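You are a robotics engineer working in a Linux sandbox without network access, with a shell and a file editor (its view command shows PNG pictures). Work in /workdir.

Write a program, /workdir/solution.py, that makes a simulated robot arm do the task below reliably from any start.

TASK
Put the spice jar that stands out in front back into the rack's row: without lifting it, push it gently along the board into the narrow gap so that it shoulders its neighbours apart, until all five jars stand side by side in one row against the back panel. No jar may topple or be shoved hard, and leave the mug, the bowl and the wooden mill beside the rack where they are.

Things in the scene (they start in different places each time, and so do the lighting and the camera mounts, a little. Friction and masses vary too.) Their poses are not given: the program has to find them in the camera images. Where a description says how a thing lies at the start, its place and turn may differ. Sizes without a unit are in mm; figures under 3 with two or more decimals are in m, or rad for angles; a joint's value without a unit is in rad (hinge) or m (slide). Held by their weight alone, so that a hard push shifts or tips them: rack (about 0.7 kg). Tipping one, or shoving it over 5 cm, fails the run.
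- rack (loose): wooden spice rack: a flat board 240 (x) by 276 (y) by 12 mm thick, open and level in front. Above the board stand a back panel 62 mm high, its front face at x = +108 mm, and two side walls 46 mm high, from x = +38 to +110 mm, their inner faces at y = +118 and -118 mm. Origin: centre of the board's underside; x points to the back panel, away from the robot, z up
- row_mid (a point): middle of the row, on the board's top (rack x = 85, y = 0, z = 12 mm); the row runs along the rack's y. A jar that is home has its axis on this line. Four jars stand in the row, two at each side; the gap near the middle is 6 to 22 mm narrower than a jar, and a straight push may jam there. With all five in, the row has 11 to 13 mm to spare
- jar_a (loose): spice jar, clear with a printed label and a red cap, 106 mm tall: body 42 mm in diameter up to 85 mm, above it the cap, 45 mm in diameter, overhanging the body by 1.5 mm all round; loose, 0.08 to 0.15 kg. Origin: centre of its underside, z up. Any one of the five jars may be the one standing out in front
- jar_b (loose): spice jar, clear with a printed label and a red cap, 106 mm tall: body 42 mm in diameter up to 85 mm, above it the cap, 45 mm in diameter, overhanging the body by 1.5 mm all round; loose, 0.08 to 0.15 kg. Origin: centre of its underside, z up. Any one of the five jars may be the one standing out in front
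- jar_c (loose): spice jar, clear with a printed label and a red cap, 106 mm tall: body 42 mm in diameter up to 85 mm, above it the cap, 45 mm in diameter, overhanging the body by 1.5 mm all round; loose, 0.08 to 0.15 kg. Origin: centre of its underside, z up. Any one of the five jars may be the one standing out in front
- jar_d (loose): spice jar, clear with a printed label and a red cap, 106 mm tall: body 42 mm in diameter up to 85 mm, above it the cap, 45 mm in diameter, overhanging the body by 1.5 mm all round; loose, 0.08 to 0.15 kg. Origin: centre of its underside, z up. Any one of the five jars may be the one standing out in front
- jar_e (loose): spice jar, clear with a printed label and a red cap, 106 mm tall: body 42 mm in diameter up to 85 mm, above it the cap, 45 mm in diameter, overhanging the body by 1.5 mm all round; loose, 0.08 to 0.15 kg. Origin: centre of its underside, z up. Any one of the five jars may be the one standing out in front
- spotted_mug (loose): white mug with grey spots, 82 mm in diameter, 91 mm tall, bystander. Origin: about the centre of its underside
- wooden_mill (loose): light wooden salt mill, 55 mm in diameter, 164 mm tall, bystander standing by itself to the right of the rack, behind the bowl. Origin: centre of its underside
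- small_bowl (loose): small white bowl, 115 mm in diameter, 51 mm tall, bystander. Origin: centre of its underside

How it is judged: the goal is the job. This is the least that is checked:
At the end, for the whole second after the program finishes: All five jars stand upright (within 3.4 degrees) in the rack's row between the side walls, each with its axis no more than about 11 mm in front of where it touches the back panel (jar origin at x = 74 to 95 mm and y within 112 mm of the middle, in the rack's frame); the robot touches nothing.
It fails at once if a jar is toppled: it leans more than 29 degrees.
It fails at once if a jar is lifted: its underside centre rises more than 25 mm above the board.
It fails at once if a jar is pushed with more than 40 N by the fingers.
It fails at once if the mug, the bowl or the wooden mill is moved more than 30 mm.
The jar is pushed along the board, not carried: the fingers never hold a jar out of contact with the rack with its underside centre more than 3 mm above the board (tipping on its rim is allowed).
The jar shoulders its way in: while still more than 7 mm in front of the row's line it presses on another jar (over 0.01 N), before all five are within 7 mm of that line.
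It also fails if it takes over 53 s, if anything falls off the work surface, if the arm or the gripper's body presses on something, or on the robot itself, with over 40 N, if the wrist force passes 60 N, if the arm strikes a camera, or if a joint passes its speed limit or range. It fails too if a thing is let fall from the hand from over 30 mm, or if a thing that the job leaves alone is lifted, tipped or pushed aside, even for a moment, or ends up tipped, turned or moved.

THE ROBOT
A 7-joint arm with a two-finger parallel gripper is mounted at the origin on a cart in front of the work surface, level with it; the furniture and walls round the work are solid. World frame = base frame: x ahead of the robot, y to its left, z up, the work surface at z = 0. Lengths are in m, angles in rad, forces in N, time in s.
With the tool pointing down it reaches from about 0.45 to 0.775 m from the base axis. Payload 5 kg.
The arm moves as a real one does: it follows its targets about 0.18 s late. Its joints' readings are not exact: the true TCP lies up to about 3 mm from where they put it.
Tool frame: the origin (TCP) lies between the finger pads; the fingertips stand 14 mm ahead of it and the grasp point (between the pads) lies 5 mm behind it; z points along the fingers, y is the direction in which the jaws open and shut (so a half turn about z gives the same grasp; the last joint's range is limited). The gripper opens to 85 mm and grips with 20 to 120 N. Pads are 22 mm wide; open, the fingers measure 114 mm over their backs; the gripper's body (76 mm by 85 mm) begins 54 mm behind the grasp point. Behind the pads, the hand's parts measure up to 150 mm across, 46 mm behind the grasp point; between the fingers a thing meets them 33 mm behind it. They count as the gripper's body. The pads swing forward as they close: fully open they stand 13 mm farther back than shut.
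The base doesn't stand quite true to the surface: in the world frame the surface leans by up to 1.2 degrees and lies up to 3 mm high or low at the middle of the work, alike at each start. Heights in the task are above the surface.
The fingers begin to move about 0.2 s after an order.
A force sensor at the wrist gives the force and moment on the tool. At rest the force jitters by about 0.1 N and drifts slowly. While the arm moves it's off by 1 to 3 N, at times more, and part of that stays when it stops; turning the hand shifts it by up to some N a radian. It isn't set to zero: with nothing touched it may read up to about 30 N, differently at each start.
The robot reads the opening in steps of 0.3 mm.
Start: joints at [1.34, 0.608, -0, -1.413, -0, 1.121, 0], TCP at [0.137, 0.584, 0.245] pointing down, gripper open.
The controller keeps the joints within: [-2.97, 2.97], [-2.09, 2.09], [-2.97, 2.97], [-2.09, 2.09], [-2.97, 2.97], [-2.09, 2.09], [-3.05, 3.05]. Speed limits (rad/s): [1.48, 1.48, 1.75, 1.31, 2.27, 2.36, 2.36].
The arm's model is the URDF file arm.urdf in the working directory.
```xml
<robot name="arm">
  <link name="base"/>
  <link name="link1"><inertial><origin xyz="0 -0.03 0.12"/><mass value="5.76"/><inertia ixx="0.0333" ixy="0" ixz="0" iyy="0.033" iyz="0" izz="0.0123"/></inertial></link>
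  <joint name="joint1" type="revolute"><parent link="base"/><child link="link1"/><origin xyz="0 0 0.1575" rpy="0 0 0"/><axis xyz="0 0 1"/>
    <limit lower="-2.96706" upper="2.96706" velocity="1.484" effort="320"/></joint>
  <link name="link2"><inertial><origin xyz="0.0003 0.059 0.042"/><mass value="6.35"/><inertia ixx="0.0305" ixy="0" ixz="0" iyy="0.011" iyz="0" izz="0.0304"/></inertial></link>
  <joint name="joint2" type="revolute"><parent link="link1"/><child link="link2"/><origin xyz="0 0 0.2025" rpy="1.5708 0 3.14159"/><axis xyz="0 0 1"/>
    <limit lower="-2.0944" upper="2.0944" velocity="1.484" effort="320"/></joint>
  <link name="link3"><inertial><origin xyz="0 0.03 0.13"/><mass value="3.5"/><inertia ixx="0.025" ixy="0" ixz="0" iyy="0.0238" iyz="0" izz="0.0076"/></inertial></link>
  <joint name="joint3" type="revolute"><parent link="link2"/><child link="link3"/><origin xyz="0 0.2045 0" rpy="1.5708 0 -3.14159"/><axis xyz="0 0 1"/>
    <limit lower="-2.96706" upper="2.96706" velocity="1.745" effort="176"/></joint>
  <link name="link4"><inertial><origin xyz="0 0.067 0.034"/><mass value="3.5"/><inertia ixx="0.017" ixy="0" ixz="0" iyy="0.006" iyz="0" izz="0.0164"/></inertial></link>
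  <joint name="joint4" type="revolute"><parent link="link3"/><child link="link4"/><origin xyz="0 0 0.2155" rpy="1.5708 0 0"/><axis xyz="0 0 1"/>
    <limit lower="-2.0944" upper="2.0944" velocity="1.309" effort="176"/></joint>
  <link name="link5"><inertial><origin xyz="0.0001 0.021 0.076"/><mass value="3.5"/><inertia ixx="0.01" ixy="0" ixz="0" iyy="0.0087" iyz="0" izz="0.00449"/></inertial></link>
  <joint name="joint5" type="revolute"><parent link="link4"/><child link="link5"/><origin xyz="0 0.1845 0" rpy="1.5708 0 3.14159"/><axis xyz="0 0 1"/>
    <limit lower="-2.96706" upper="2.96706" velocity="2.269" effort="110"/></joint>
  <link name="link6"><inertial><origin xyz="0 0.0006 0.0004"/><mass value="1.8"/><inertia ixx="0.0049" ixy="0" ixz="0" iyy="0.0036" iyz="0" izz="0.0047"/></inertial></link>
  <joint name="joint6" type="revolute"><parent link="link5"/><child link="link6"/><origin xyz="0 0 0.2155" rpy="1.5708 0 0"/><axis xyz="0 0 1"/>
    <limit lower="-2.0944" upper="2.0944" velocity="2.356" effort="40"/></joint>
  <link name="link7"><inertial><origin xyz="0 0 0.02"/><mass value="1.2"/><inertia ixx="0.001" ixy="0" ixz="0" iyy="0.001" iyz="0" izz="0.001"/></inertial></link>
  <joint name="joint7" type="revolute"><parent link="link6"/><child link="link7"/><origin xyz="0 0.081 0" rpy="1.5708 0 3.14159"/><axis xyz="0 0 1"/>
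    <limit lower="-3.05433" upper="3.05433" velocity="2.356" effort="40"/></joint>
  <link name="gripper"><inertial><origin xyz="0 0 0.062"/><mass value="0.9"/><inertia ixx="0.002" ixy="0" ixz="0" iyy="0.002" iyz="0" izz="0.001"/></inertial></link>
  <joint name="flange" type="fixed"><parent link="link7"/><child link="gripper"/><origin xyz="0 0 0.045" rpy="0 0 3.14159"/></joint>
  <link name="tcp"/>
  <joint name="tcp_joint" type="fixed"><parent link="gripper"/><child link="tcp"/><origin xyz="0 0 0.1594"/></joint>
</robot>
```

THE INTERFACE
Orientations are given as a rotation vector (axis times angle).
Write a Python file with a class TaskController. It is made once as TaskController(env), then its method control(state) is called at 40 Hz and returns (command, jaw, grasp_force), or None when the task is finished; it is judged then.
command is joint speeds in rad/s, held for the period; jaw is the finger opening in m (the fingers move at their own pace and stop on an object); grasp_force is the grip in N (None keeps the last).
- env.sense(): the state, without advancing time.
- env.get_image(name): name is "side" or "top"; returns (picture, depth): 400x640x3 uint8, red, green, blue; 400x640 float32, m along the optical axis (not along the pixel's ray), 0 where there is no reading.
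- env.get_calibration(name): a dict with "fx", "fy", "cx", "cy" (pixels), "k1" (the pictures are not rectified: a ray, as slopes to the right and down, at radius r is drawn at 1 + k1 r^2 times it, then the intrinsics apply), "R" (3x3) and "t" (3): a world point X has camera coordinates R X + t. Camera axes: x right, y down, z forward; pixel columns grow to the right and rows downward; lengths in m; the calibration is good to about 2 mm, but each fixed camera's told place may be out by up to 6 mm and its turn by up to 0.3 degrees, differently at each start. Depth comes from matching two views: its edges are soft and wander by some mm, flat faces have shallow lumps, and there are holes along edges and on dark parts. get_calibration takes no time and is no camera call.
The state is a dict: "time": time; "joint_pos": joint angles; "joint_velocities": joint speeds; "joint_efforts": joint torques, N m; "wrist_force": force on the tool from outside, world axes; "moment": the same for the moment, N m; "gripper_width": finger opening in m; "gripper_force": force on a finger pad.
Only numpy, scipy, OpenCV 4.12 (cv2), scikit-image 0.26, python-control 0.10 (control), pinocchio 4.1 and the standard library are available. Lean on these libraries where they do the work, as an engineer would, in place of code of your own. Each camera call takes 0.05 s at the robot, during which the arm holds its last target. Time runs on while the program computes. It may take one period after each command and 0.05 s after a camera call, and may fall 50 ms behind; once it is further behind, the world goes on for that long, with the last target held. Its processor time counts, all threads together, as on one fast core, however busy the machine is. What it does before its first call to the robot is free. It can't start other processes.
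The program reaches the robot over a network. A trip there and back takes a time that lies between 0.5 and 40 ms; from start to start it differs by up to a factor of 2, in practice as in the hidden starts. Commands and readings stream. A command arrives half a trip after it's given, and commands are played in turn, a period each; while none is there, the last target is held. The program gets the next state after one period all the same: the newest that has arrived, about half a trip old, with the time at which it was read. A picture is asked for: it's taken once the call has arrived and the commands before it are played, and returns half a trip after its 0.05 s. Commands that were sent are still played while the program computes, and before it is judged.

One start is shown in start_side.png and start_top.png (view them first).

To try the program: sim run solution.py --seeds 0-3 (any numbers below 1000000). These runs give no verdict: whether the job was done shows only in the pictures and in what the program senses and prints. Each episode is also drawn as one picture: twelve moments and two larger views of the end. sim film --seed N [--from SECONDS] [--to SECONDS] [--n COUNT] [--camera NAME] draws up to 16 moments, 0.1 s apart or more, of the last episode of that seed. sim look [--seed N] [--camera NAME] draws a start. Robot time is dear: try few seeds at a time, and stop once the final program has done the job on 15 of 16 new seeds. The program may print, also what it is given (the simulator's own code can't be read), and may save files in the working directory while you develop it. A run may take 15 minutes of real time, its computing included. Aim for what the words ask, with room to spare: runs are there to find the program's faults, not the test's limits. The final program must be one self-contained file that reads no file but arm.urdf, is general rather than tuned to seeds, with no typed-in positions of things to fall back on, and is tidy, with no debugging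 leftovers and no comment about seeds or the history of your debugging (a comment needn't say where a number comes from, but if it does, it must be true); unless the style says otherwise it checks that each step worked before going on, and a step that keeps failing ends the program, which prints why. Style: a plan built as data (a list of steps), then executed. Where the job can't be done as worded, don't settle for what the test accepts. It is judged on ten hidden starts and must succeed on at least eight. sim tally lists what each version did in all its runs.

View /workdir/start_side.png

View /workdir/start_top.png

```bash
cd /workdir; ls -la; sim --help; sim run --help; nproc; python -V
```

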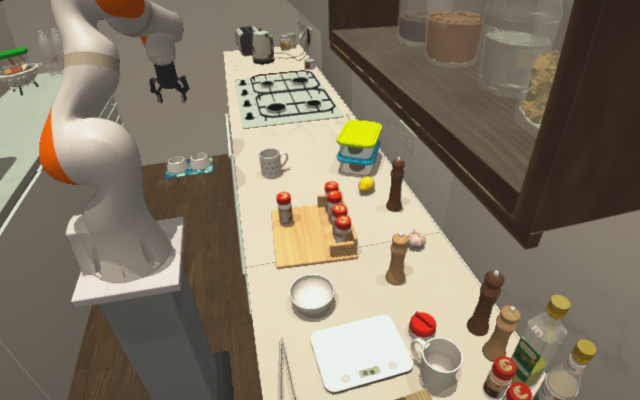

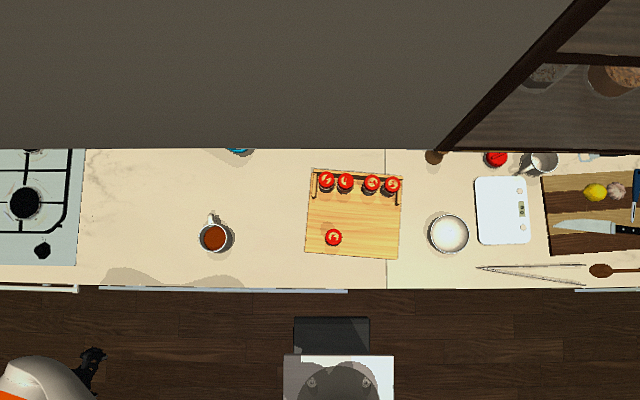

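```text
total 716
drwxr-xr-x  3 agent agent   4096 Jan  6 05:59 .
drwxr-xr-x 23 root  root    4096 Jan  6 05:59 ..
-rw-r--r--  1 agent agent   3293 Jan  1  1970 arm.urdf
drwxr-xr-x  2 agent agent   4096 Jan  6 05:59 pics
-rw-r--r--  1 agent agent 302906 Jan  1  1970 start_side.png
-rw-r--r--  1 agent agent 411438 Jan  1  1970 start_top.png
usage: sim [-h] {run,look,film,tally} ...

positional arguments:
  {run,look,film,tally}

options:
  -h, --help            show this help message and exit
usage: sim run [-h] [--seeds SEEDS] [--film] program

positional arguments:
  program

options:
  -h, --help     show this help message and exit
  --seeds SEEDS
  --film
4
Python 3.13.15
```

```bash
cd /workdir; mkdir -p data; cat > grab.py <<'E'
import numpy as np, pickle, time, os
class TaskController:
    def __init__(s, env):
        s.env=env
    def control(s, st):
        d={'st':st}
        for n in ('top','side'):
            d[n]=[s.env.get_image(n) for _ in range(4)]
            d[n+'_cal']=s.env.get_calibration(n)
        k=len(os.listdir('/workdir/data'))
        pickle.dump(d,open('/workdir/data/g%d_%d.pkl'%(k,os.getpid()),'wb'))
        print(k,os.getpid(),st, d['top_cal'], d['side_cal'], s.env.sense()['time'])
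        return None
E
time sim run grab.py --seeds 0-5; ls data pics; sim look --help; sim film --help
```

```text
seed 0: ran (1.75 s)
  peaks (forces smoothed over 0.04 s; joint_speed as a share of its limit): {'wrist_N': 0.04, 'joint_speed': 0.0}
  printed:
    3 917 {'time': 0.0, 'joint_pos': array([ 1.33999869e+00,  6.07799342e-01,  2.63158921e-06, -1.41319926e+00,
           -7.29951868e-08,  1.12059543e+00,  2.69387516e-06]), 'joint_velocities': array([-0.00157633, -0.0005051 , -0.00127249,  0.00021097,  0.00101016,
            0.0027343 ,  0.0003111 ]), 'joint_efforts': array([-4.69333917e-01, -5.85832777e+01, -7.40456826e-01,  2.37550563e+01,
           -6.59064809e-01,  2.65531352e-02,  3.73865974e-02]), 'wrist_force': array([  3.14875399,   6.08655141, -10.19718339]), 'moment': array([ 0.154927  , -0.19559036, -0.07171679]), 'gripper_force': 0.0, 'gripper_width': 0.08534599999999999} {'fx': 451.7240429279629, 'fy': 451.7240429279629, 'cx': 318.24203110783657, 'cy': 200.51278199806666, 'k1': -0.08374993442334873, 'R': array([[ 2.58473153e-03, -9.99948203e-01, -9.84433983e-03],
           [-9.86149396e-01, -9.16226662e-04, -1.65856956e-01],
           [ 1.65839345e-01,  1.01366855e-02, -9.86100684e-01]]), 't': array([0.0620362 , 0.61754475, 1.25609782])} {'fx': 397.1751303162288, 'fy': 397.1751303162288, 'cx': 324.6743468484869, 'cy': 196.9507712193315, 'k1': -0.09797541848912465, 'R': array([[ 0.97360362, -0.22666147, -0.0268433 ],
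           [-0.152334  , -0.55770573, -0.81594036],
           [ 0.16997158,  0.79849164, -0.57751256]]), 't': array([-0.57384941,  0.14990971,  1.2025422 ])} 0.45
seed 1: ran (1.77 s)
  peaks (forces smoothed over 0.04 s; joint_speed as a share of its limit): {'wrist_N': 0.04, 'joint_speed': 0.0}
  printed:
    1 918 {'time': 0.0, 'joint_pos': array([ 1.34000038e+00,  6.07800895e-01,  2.67357730e-07, -1.41320095e+00,
            4.05903189e-07,  1.12059992e+00, -6.56987833e-07]), 'joint_velocities': array([-1.34095206e-03,  9.26839006e-05,  1.79849304e-03,  1.60346351e-03,
            1.21220858e-03,  1.51250120e-03,  7.72249860e-04]), 'joint_efforts': array([-4.63880393e-01, -5.85426983e+01, -7.20948827e-01,  2.38033616e+01,
           -6.22917191e-01,  4.21384691e-02,  3.67512331e-02]), 'wrist_force': array([ 0.91596018, -5.77778478, -2.62881515]), 'moment': array([-0.06222168,  0.00552048, -0.05804671]), 'gripper_force': 0.0, 'gripper_width': 0.08534599999999999} {'fx': 451.7240429279629, 'fy': 451.7240429279629, 'cx': 318.24203110783657, 'cy': 200.51278199806666, 'k1': -0.08374993442334873, 'R': array([[-0.019127  , -0.99978409, -0.00811981],
           [-0.98974381,  0.0200836 , -0.14143496],
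           [ 0.1415675 ,  0.00533131, -0.98991425]]), 't': array([0.05773478, 0.58448942, 1.26670182])} {'fx': 397.1751303162288, 'fy': 397.1751303162288, 'cx': 324.6743468484869, 'cy': 196.9507712193315, 'k1': -0.09797541848912465, 'R': array([[ 0.97796509, -0.20814754, -0.01609012],
           [-0.13824518, -0.58792377, -0.79701563],
           [ 0.15643708,  0.78167784, -0.60374432]]), 't': array([-0.58142299,  0.1226987 ,  1.21928529])} 0.475
seed 2: ran (1.76 s)
  peaks (forces smoothed over 0.04 s; joint_speed as a share of its limit): {'wrist_N': 0.04, 'joint_speed': 0.0}
  printed:
    2 919 {'time': 0.0, 'joint_pos': array([ 1.34000266e+00,  6.07800953e-01,  1.35769917e-06, -1.41319942e+00,
           -1.43853083e-06,  1.12060128e+00,  4.72820995e-07]), 'joint_velocities': array([ 0.0010367 ,  0.00073491,  0.00102521, -0.0009625 ,  0.0010135 ,
            0.00069119,  0.00027469]), 'joint_efforts': array([-4.70065985e-01, -5.85799455e+01, -7.81597954e-01,  2.37546137e+01,
           -6.47947648e-01,  2.93072016e-02, -6.50644322e-03]), 'wrist_force': array([-0.23511445, -2.22200529, -8.74437323]), 'moment': array([ 0.0633684 ,  0.13145547, -0.0370408 ]), 'gripper_force': 0.0, 'gripper_width': 0.08534599999999999} {'fx': 451.7240429279629, 'fy': 451.7240429279629, 'cx': 318.24203110783657, 'cy': 200.51278199806666, 'k1': -0.08374993442334873, 'R': array([[-0.02914007, -0.99938264, -0.01962657],
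           [-0.98645043,  0.03192332, -0.16092373],
           [ 0.16145093,  0.01467131, -0.98677168]]), 't': array([0.06941386, 0.60024973, 1.28494377])} {'fx': 397.1751303162288, 'fy': 397.1751303162288, 'cx': 324.6743468484869, 'cy': 196.9507712193315, 'k1': -0.09797541848912465, 'R': array([[ 0.97643327, -0.21479968, -0.02095619],
           [-0.13952074, -0.55416965, -0.82062779],
           [ 0.1646573 ,  0.8042121 , -0.5710787 ]]), 't': array([-0.58958461,  0.17033033,  1.21201193])} 0.4583
seed 3: ran (1.77 s)
  peaks (forces smoothed over 0.04 s; joint_speed as a share of its limit): {'wrist_N': 0.04, 'joint_speed': 0.0}
  printed:
    0 922 {'time': 0.0, 'joint_pos': array([ 1.34000102e+00,  6.07800648e-01, -3.35545624e-07, -1.41319961e+00,
            2.68758263e-06,  1.12059902e+00,  1.00739393e-06]), 'joint_velocities': array([ 1.96494429e-04,  1.05258797e-03, -2.57067466e-04, -5.87728207e-04,
            2.33669458e-04, -6.88688292e-04,  6.47785605e-05]), 'joint_efforts': array([-4.28867313e-01, -5.85626167e+01, -7.60411895e-01,  2.37175544e+01,
           -6.49002639e-01,  5.28605056e-02,  4.52203281e-02]), 'wrist_force': array([ 2.86537585, -0.02216798,  0.24679476]), 'moment': array([-0.00186792, -0.0422264 , -0.02881275]), 'gripper_force': 0.0, 'gripper_width': 0.08534599999999999} {'fx': 451.7240429279629, 'fy': 451.7240429279629, 'cx': 318.24203110783657, 'cy': 200.51278199806666, 'k1': -0.08374993442334873, 'R': array([[-0.01241878, -0.99978373, -0.01668162],
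           [-0.98880212,  0.01476014, -0.14850087],
           [ 0.14871498,  0.01465062, -0.98877157]]), 't': array([0.05867693, 0.5990235 , 1.28523969])} {'fx': 397.1751303162288, 'fy': 397.1751303162288, 'cx': 324.6743468484869, 'cy': 196.9507712193315, 'k1': -0.09797541848912465, 'R': array([[ 0.97841661, -0.2059364 ,  0.01706255],
           [-0.1068223 , -0.57474119, -0.8113332 ],
           [ 0.17688959,  0.79199922, -0.58433493]]), 't': array([-0.5904897 ,  0.12245376,  1.20979732])} 0.475
seed 4: ran (1.79 s)
  peaks (forces smoothed over 0.04 s; joint_speed as a share of its limit): {'wrist_N': 0.04, 'joint_speed': 0.0}
  printed:
    4 953 {'time': 0.0, 'joint_pos': array([ 1.34000078e+00,  6.07800967e-01,  8.78978410e-07, -1.41319825e+00,
            7.59539778e-07,  1.12059891e+00, -2.67147960e-06]), 'joint_velocities': array([-4.32088311e-04, -5.53254920e-04, -6.78383643e-04,  5.90591959e-04,
            8.51012608e-04, -3.17372462e-05,  6.06051286e-05]), 'joint_efforts': array([-4.55503362e-01, -5.86127866e+01, -7.75240926e-01,  2.37620555e+01,
           -6.67462712e-01,  8.27291604e-02, -1.63367986e-02]), 'wrist_force': array([-7.11920108, -0.58575056, -2.15901849]), 'moment': array([ 0.01861865,  0.21650579, -0.06354415]), 'gripper_force': 0.0, 'gripper_width': 0.08534599999999999} {'fx': 451.7240429279629, 'fy': 451.7240429279629, 'cx': 318.24203110783657, 'cy': 200.51278199806666, 'k1': -0.08374993442334873, 'R': array([[-0.03258066, -0.99943366, -0.00841725],
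           [-0.98531847,  0.03353037, -0.16740138],
           [ 0.16758881,  0.00283963, -0.98585289]]), 't': array([0.06179484, 0.6185351 , 1.24720882])} {'fx': 397.1751303162288, 'fy': 397.1751303162288, 'cx': 324.6743468484869, 'cy': 196.9507712193315, 'k1': -0.09797541848912465, 'R': array([[ 0.97740156, -0.21114955,  0.01010235],
           [-0.11604998, -0.57590754, -0.809236  ],
           [ 0.17668784,  0.78977615, -0.58739683]]), 't': array([-0.59481377,  0.13601448,  1.20723635])} 0.4917
seed 5: ran (1.77 s)
  peaks (forces smoothed over 0.04 s; joint_speed as a share of its limit): {'wrist_N': 0.04, 'joint_speed': 0.0}
  printed:
    5 956 {'time': 0.0, 'joint_pos': array([ 1.34000115e+00,  6.07799169e-01,  4.38166581e-07, -1.41320219e+00,
            1.08158695e-06,  1.12059678e+00, -3.18494490e-06]), 'joint_velocities': array([-0.0007562 , -0.00126529,  0.00055006,  0.00018588,  0.00094318,
           -0.00173942, -0.00087264]), 'joint_efforts': array([-4.38577794e-01, -5.86226427e+01, -7.38049260e-01,  2.36988760e+01,
           -6.74785362e-01,  1.92293725e-02,  5.39464384e-02]), 'wrist_force': array([ 1.407214  , -7.16424529, -1.39561808]), 'moment': array([-0.42052099, -0.1361933 ,  0.29691942]), 'gripper_force': 0.0, 'gripper_width': 0.08534599999999999} {'fx': 451.7240429279629, 'fy': 451.7240429279629, 'cx': 318.24203110783657, 'cy': 200.51278199806666, 'k1': -0.08374993442334873, 'R': array([[-0.01967597, -0.99974324, -0.01123841],
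           [-0.9847127 ,  0.02132351, -0.17287626],
           [ 0.17307152,  0.00766509, -0.98487943]]), 't': array([0.06003464, 0.60621323, 1.27760083])} {'fx': 397.1751303162288, 'fy': 397.1751303162288, 'cx': 324.6743468484869, 'cy': 196.9507712193315, 'k1': -0.09797541848912465, 'R': array([[ 0.9810654 , -0.19224593, -0.02349869],
           [-0.12923471, -0.55943128, -0.81873991],
           [ 0.14425351,  0.80627424, -0.57368352]]), 't': array([-0.57355014,  0.14970061,  1.2222633 ])} 0.475
6 run
data:
g0_922.pkl
g1_918.pkl
g2_919.pkl
g3_917.pkl
g4_953.pkl
g5_956.pkl

pics:
usage: sim look [-h] [--seed SEED] [--camera CAMERA]

options:
  -h, --help       show this help message and exit
  --seed SEED
  --camera CAMERA
usage: sim film [-h] [--seed SEED] [--from START] [--to STOP] [--n N]
                [--camera CAMERA]

options:
  -h, --help       show this help message and exit
  --seed SEED
  --from START
  --to STOP
  --n N
  --camera CAMERA

real	0m38.883s
user	0m0.028s
sys	0m0.011s
```

```bash
cd /workdir; cat > view.py <<'E'
import numpy as np, pickle, glob, cv2
rows=[]
for f in sorted(glob.glob('data/g*.pkl')):
    d=pickle.load(open(f,'rb'))
    im,dp=d['top'][0]
    c=(slice(140,280),slice(260,440))
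    a=cv2.resize(im[c][:,:,::-1],None,fx=3,fy=3,interpolation=cv2.INTER_CUBIC)
    b=cv2.applyColorMap(np.clip((dp[c]-1.22)/0.2*255,0,255).astype('u1'),cv2.COLORMAP_JET); b[dp[c]==0]=0
    b=cv2.resize(b,None,fx=3,fy=3,interpolation=0)
    im,dp=d['side'][0]
    c=(slice(150,290),slice(230,410))
    e=cv2.resize(im[c][:,:,::-1],None,fx=3,fy=3,interpolation=cv2.INTER_CUBIC)
    rows.append(np.hstack([a,b,e]))
    for n in('top','side'):
        k=d[n+'_cal'];print(n,-k['R'].T@k['t'])
cv2.imwrite('pics/v1.png',np.vstack(rows[:3]));cv2.imwrite('pics/v2.png',np.vstack(rows[3:]))
E
python view.py; ls pics run 2>/dev/null; ls
```

View /workdir/pics/v1.png

View /workdir/pics/v2.png

```text
top [0.40191    0.03099301 1.36074281]
side [ 0.37682518 -1.00938263  0.81635289]
top [0.40027527 0.03923049 1.33706222]
side [ 0.39483245 -1.00197257  0.82457419]
top [0.38668397 0.03135724 1.36590291]
side [ 0.39988803 -1.00696534  0.81957655]
top [0.4005206  0.04986613 1.34167371]
side [ 0.37714022 -1.00668395  0.8013966 ]
top [0.40244914 0.03747852 1.3336282 ]
side [ 0.3838524  -1.00070937  0.82520364]
top [0.3770108  0.0372997  1.36375735]
side [ 0.40572094 -1.01199489  0.81028049]
pics:
v1.png
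v2.png
arm.urdf
data
grab.py
pics
start_side.png
start_top.png
view.py
```

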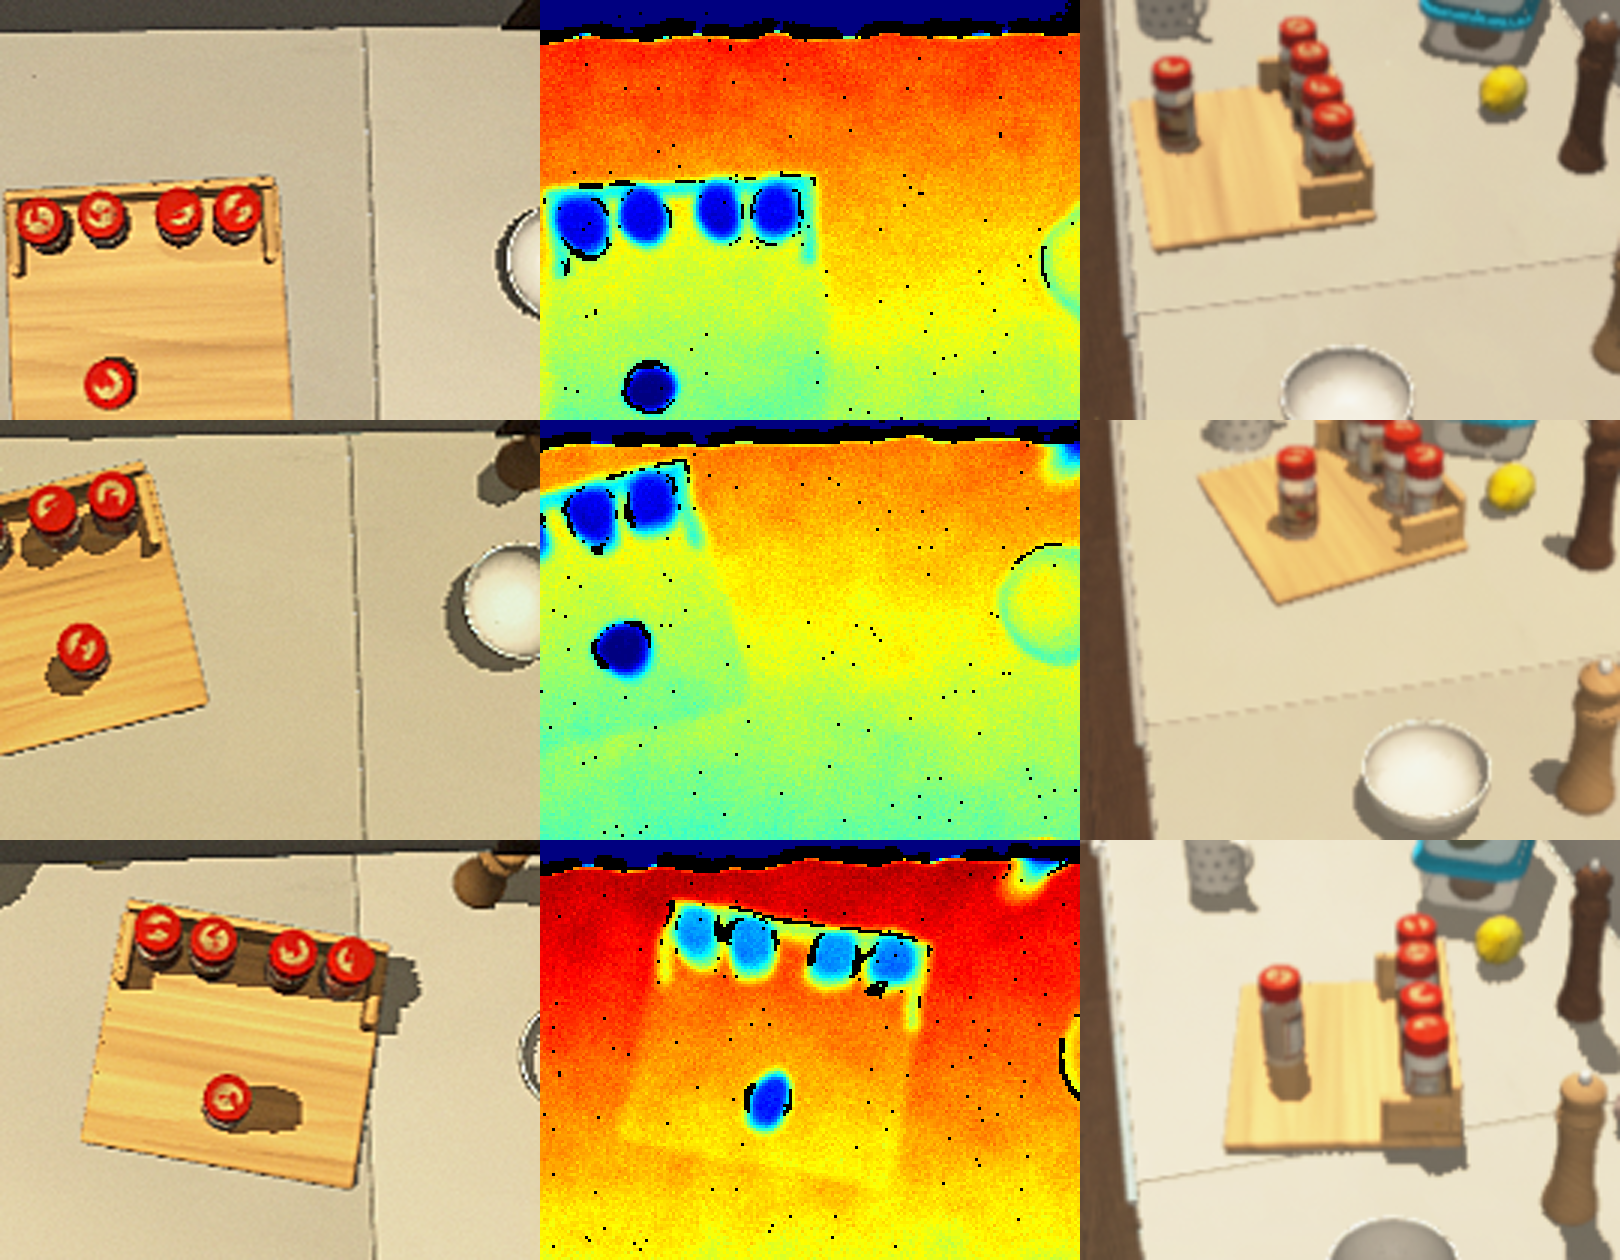

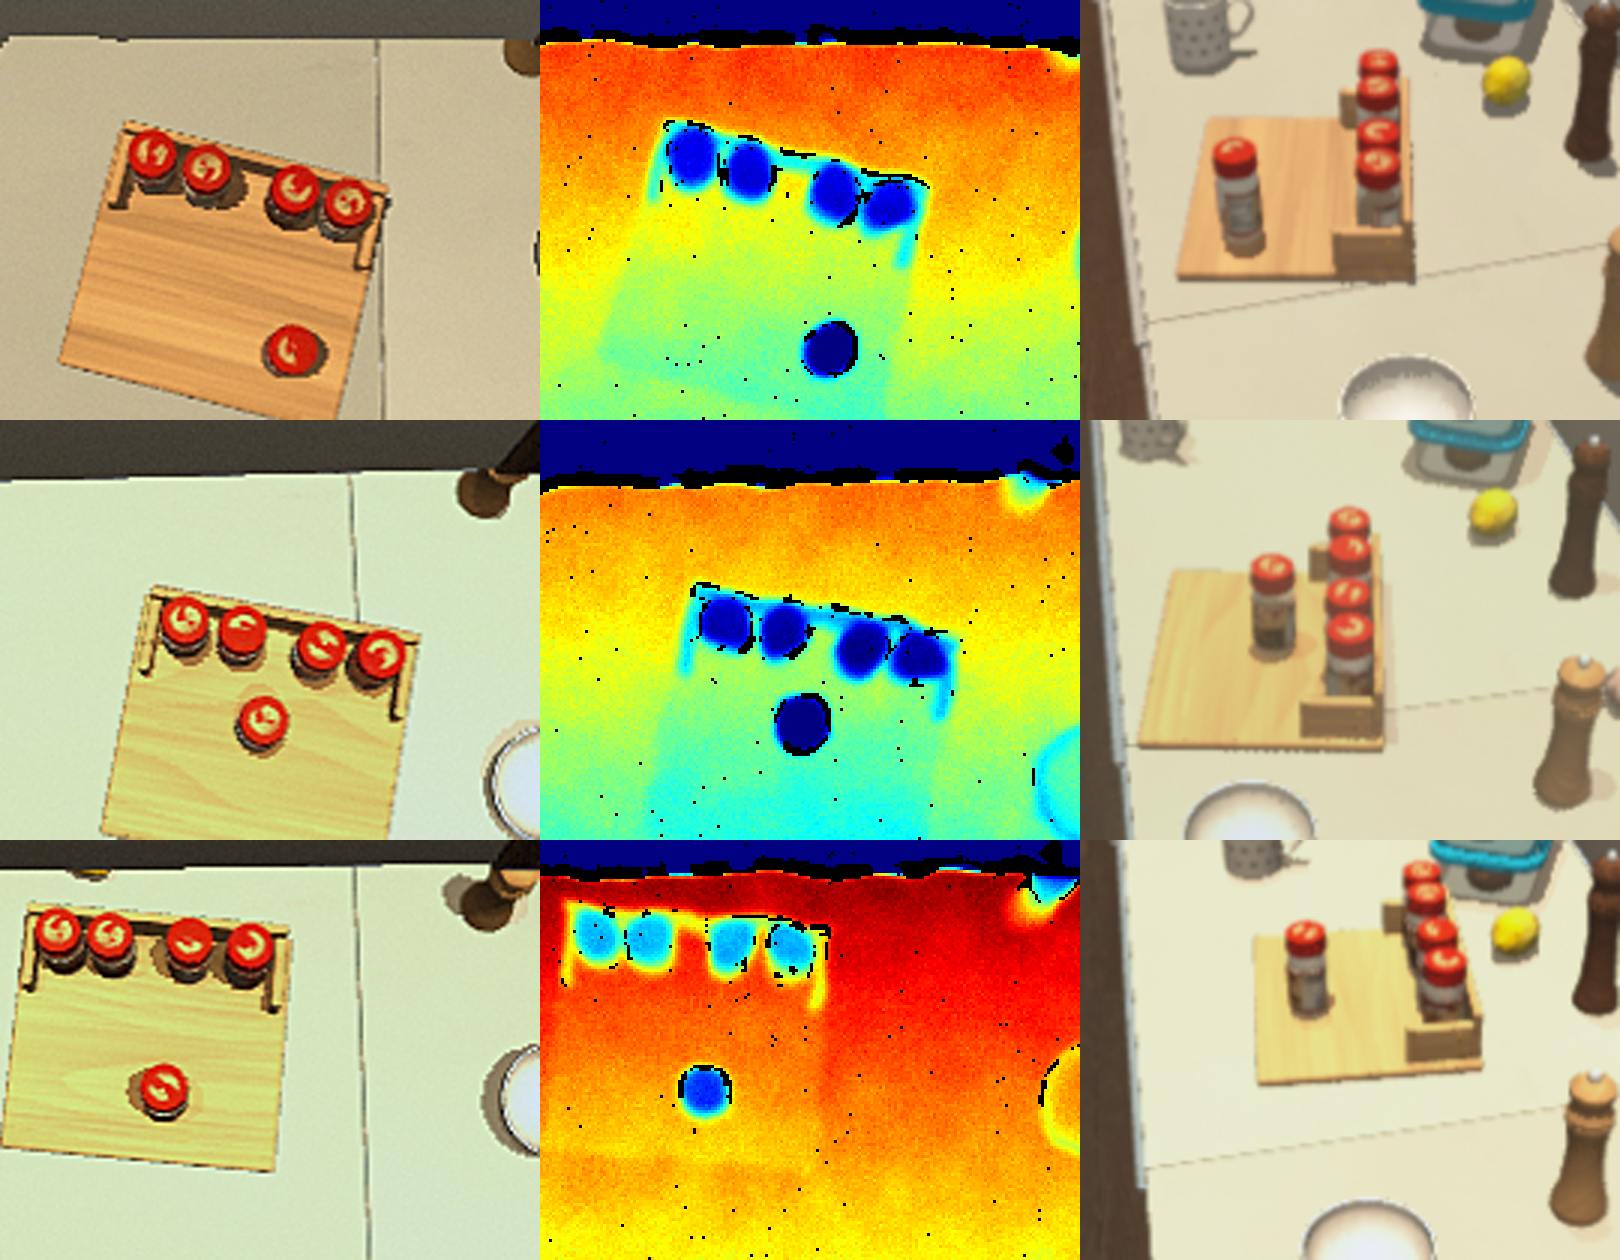

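```bash
cd /workdir; cat > geo.py <<'E'
import numpy as np, pickle, glob, cv2
def rays(k,uv):
    K=np.array([[k['fx'],0,k['cx']],[0,k['fy'],k['cy']],[0,0,1]])
    p=cv2.undistortPointsIter(np.asarray(uv,float).reshape(-1,1,2),K,np.array([k['k1'],0,0,0]),None,None,(3,20,1e-9)).reshape(-1,2)
    return np.c_[p,np.ones(len(p))]
def cloud(k,dp):
    v,u=np.mgrid[:400,:640]
    r=rays(k,np.c_[u.ravel(),v.ravel()])
    return ((r*dp.reshape(-1,1)-k['t'])@k['R']).reshape(400,640,3)
if __name__=='__main__':
  for i,f in enumerate(sorted(glob.glob('data/g*.pkl'))):
    d=pickle.load(open(f,'rb'))
    if i==0: cv_=np.full((900,1800,3),255,'u1')
    for n in('top','side'):
        im,dp=d[n][0];P=cloud(d[n+'_cal'],dp)
        m=(dp>0)&(abs(P[...,2])<0.03)&(P[...,0]>.42)&(P[...,0]<.85)&(abs(P[...,1])<.45)
        Q=P[m];w=np.ones(len(Q),bool)
        for t in(.02,.01,.005,.004,.004):
            A=np.c_[Q[:,0]-.6,Q[:,1],np.ones(len(Q))];c=np.linalg.lstsq(A[w],Q[w,2],rcond=None)[0];w=abs(A@c-Q[:,2])<t
        print(f,n,np.round(c,4),np.std((A@c-Q[:,2])[w]),w.mean())
        r=(im[...,0]>110)&(im[...,1]<.4*im[...,0])&(P[...,2]>.08)&(P[...,2]<.15)&(abs(P[...,1])<.3)&(P[...,0]>.4)
        if n=='top':
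            N,L,S,C=cv2.connectedComponentsWithStats(r.astype('u1'))
            print('  ',[np.round(np.median(P[L==j],0),3).tolist() for j in range(1,N) if S[j,4]>40])
        if i==0:
            m=(dp>0)&(abs(P[...,1])<.6);Q=P[m];col=im[m][:,::-1]
            u=(Q[:,0]*600+200).astype(int);v=(800-Q[:,2]*600).astype(int);o=(u>=0)&(u<900)&(v>=0)&(v<900);cv_[v[o],u[o]]=col[o]
            m=(dp>0)&(P[...,2]>-.05);Q=P[m];col=im[m][:,::-1]
            u=(450-Q[:,1]*500).astype(int);v=(700-Q[:,0]*500).astype(int);o=(u>=0)&(u<900)&(v>=0)&(v<900);cv_[v[o],u[o]+900]=col[o]
            if n=='top':
                m=(dp>0)&(P[...,2]>.3)&(P[...,0]>.4)&(abs(P[...,1])<.3);print(np.percentile(P[m],[0.5,5,50,95,99.5],axis=0))
  for x in np.arange(0,1.2,.1): cv2.line(cv_,(int(x*600+200),790),(int(x*600+200),830),(255,0,0))
  for z in np.arange(0,1.3,.1): cv2.line(cv_,(850,int(800-z*600)),(890,int(800-z*600)),(255,0,0))
  cv2.imwrite('pics/v1.png',cv_)
E
python geo.py
```

View /workdir/pics/v1.png

```text
data/g0_922.pkl top [-0.0112  0.0084  0.0109] 0.0021235281860320196 0.6111781956184233
   [[0.563, 0.05, 0.125], [0.564, -0.005, 0.12], [0.559, 0.119, 0.124], [0.555, 0.177, 0.125]]
[[ 0.59754923 -0.29286043  0.62760165]
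 [ 0.5991588  -0.25259773  0.65464253]
 [ 0.60144254  0.03970588  0.95622822]
 [ 0.62726396  0.27083621  1.04710534]
 [ 0.69377234  0.29675993  1.06361513]]
data/g0_922.pkl side [-0.0065  0.0114 -0.0023] 0.00200032632182951 0.6619816309490676
data/g1_918.pkl top [-0.0074  0.0182  0.0036] 0.002105434520184157 0.5293125408792041
   [[0.674, 0.103, 0.116], [0.663, 0.157, 0.12], [0.647, 0.227, 0.117], [0.639, 0.278, 0.119], [0.534, 0.131, 0.117]]
data/g1_918.pkl side [-0.0057  0.0149  0.0016] 0.001969647109911028 0.6545035076981025
data/g2_919.pkl top [-0.0065  0.0109  0.0018] 0.002122149195518469 0.5352612377414064
   [[0.682, 0.067, 0.115], [0.671, 0.015, 0.116], [0.657, -0.065, 0.112], [0.644, -0.12, 0.114], [0.515, -0.0, 0.112]]
data/g2_919.pkl side [0.0012 0.0177 0.0057] 0.001964944637952925 0.6227024459748278
data/g3_917.pkl top [-0.0151  0.0113  0.001 ] 0.0021227424432928585 0.5213708754373917
   [[0.634, 0.085, 0.117], [0.616, 0.033, 0.117], [0.603, -0.048, 0.113], [0.584, -0.099, 0.109], [0.456, -0.043, 0.115]]
data/g3_917.pkl side [-0.0086  0.019   0.0031] 0.0019362874698582544 0.6427065363235576
data/g4_953.pkl top [-0.019   0.0119  0.002 ] 0.002129625454016468 0.5899524096789329
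   [[0.595, 0.035, 0.111], [0.581, -0.02, 0.115], [0.565, -0.09, 0.114], [0.553, -0.14, 0.11], [0.499, -0.03, 0.116]]
data/g4_953.pkl side [-0.0117  0.0156  0.0064] 0.002012764228270307 0.6656619300511937
data/g5_956.pkl top [-0.0073  0.0114 -0.0028] 0.00213446532919888 0.5291436232612703
   [[0.69, 0.16, 0.11], [0.684, 0.108, 0.109], [0.678, 0.032, 0.111], [0.67, -0.022, 0.108], [0.532, 0.058, 0.111]]
data/g5_956.pkl side [-0.0058  0.0173  0.006 ] 0.001989859654043314 0.6502999760019198
```

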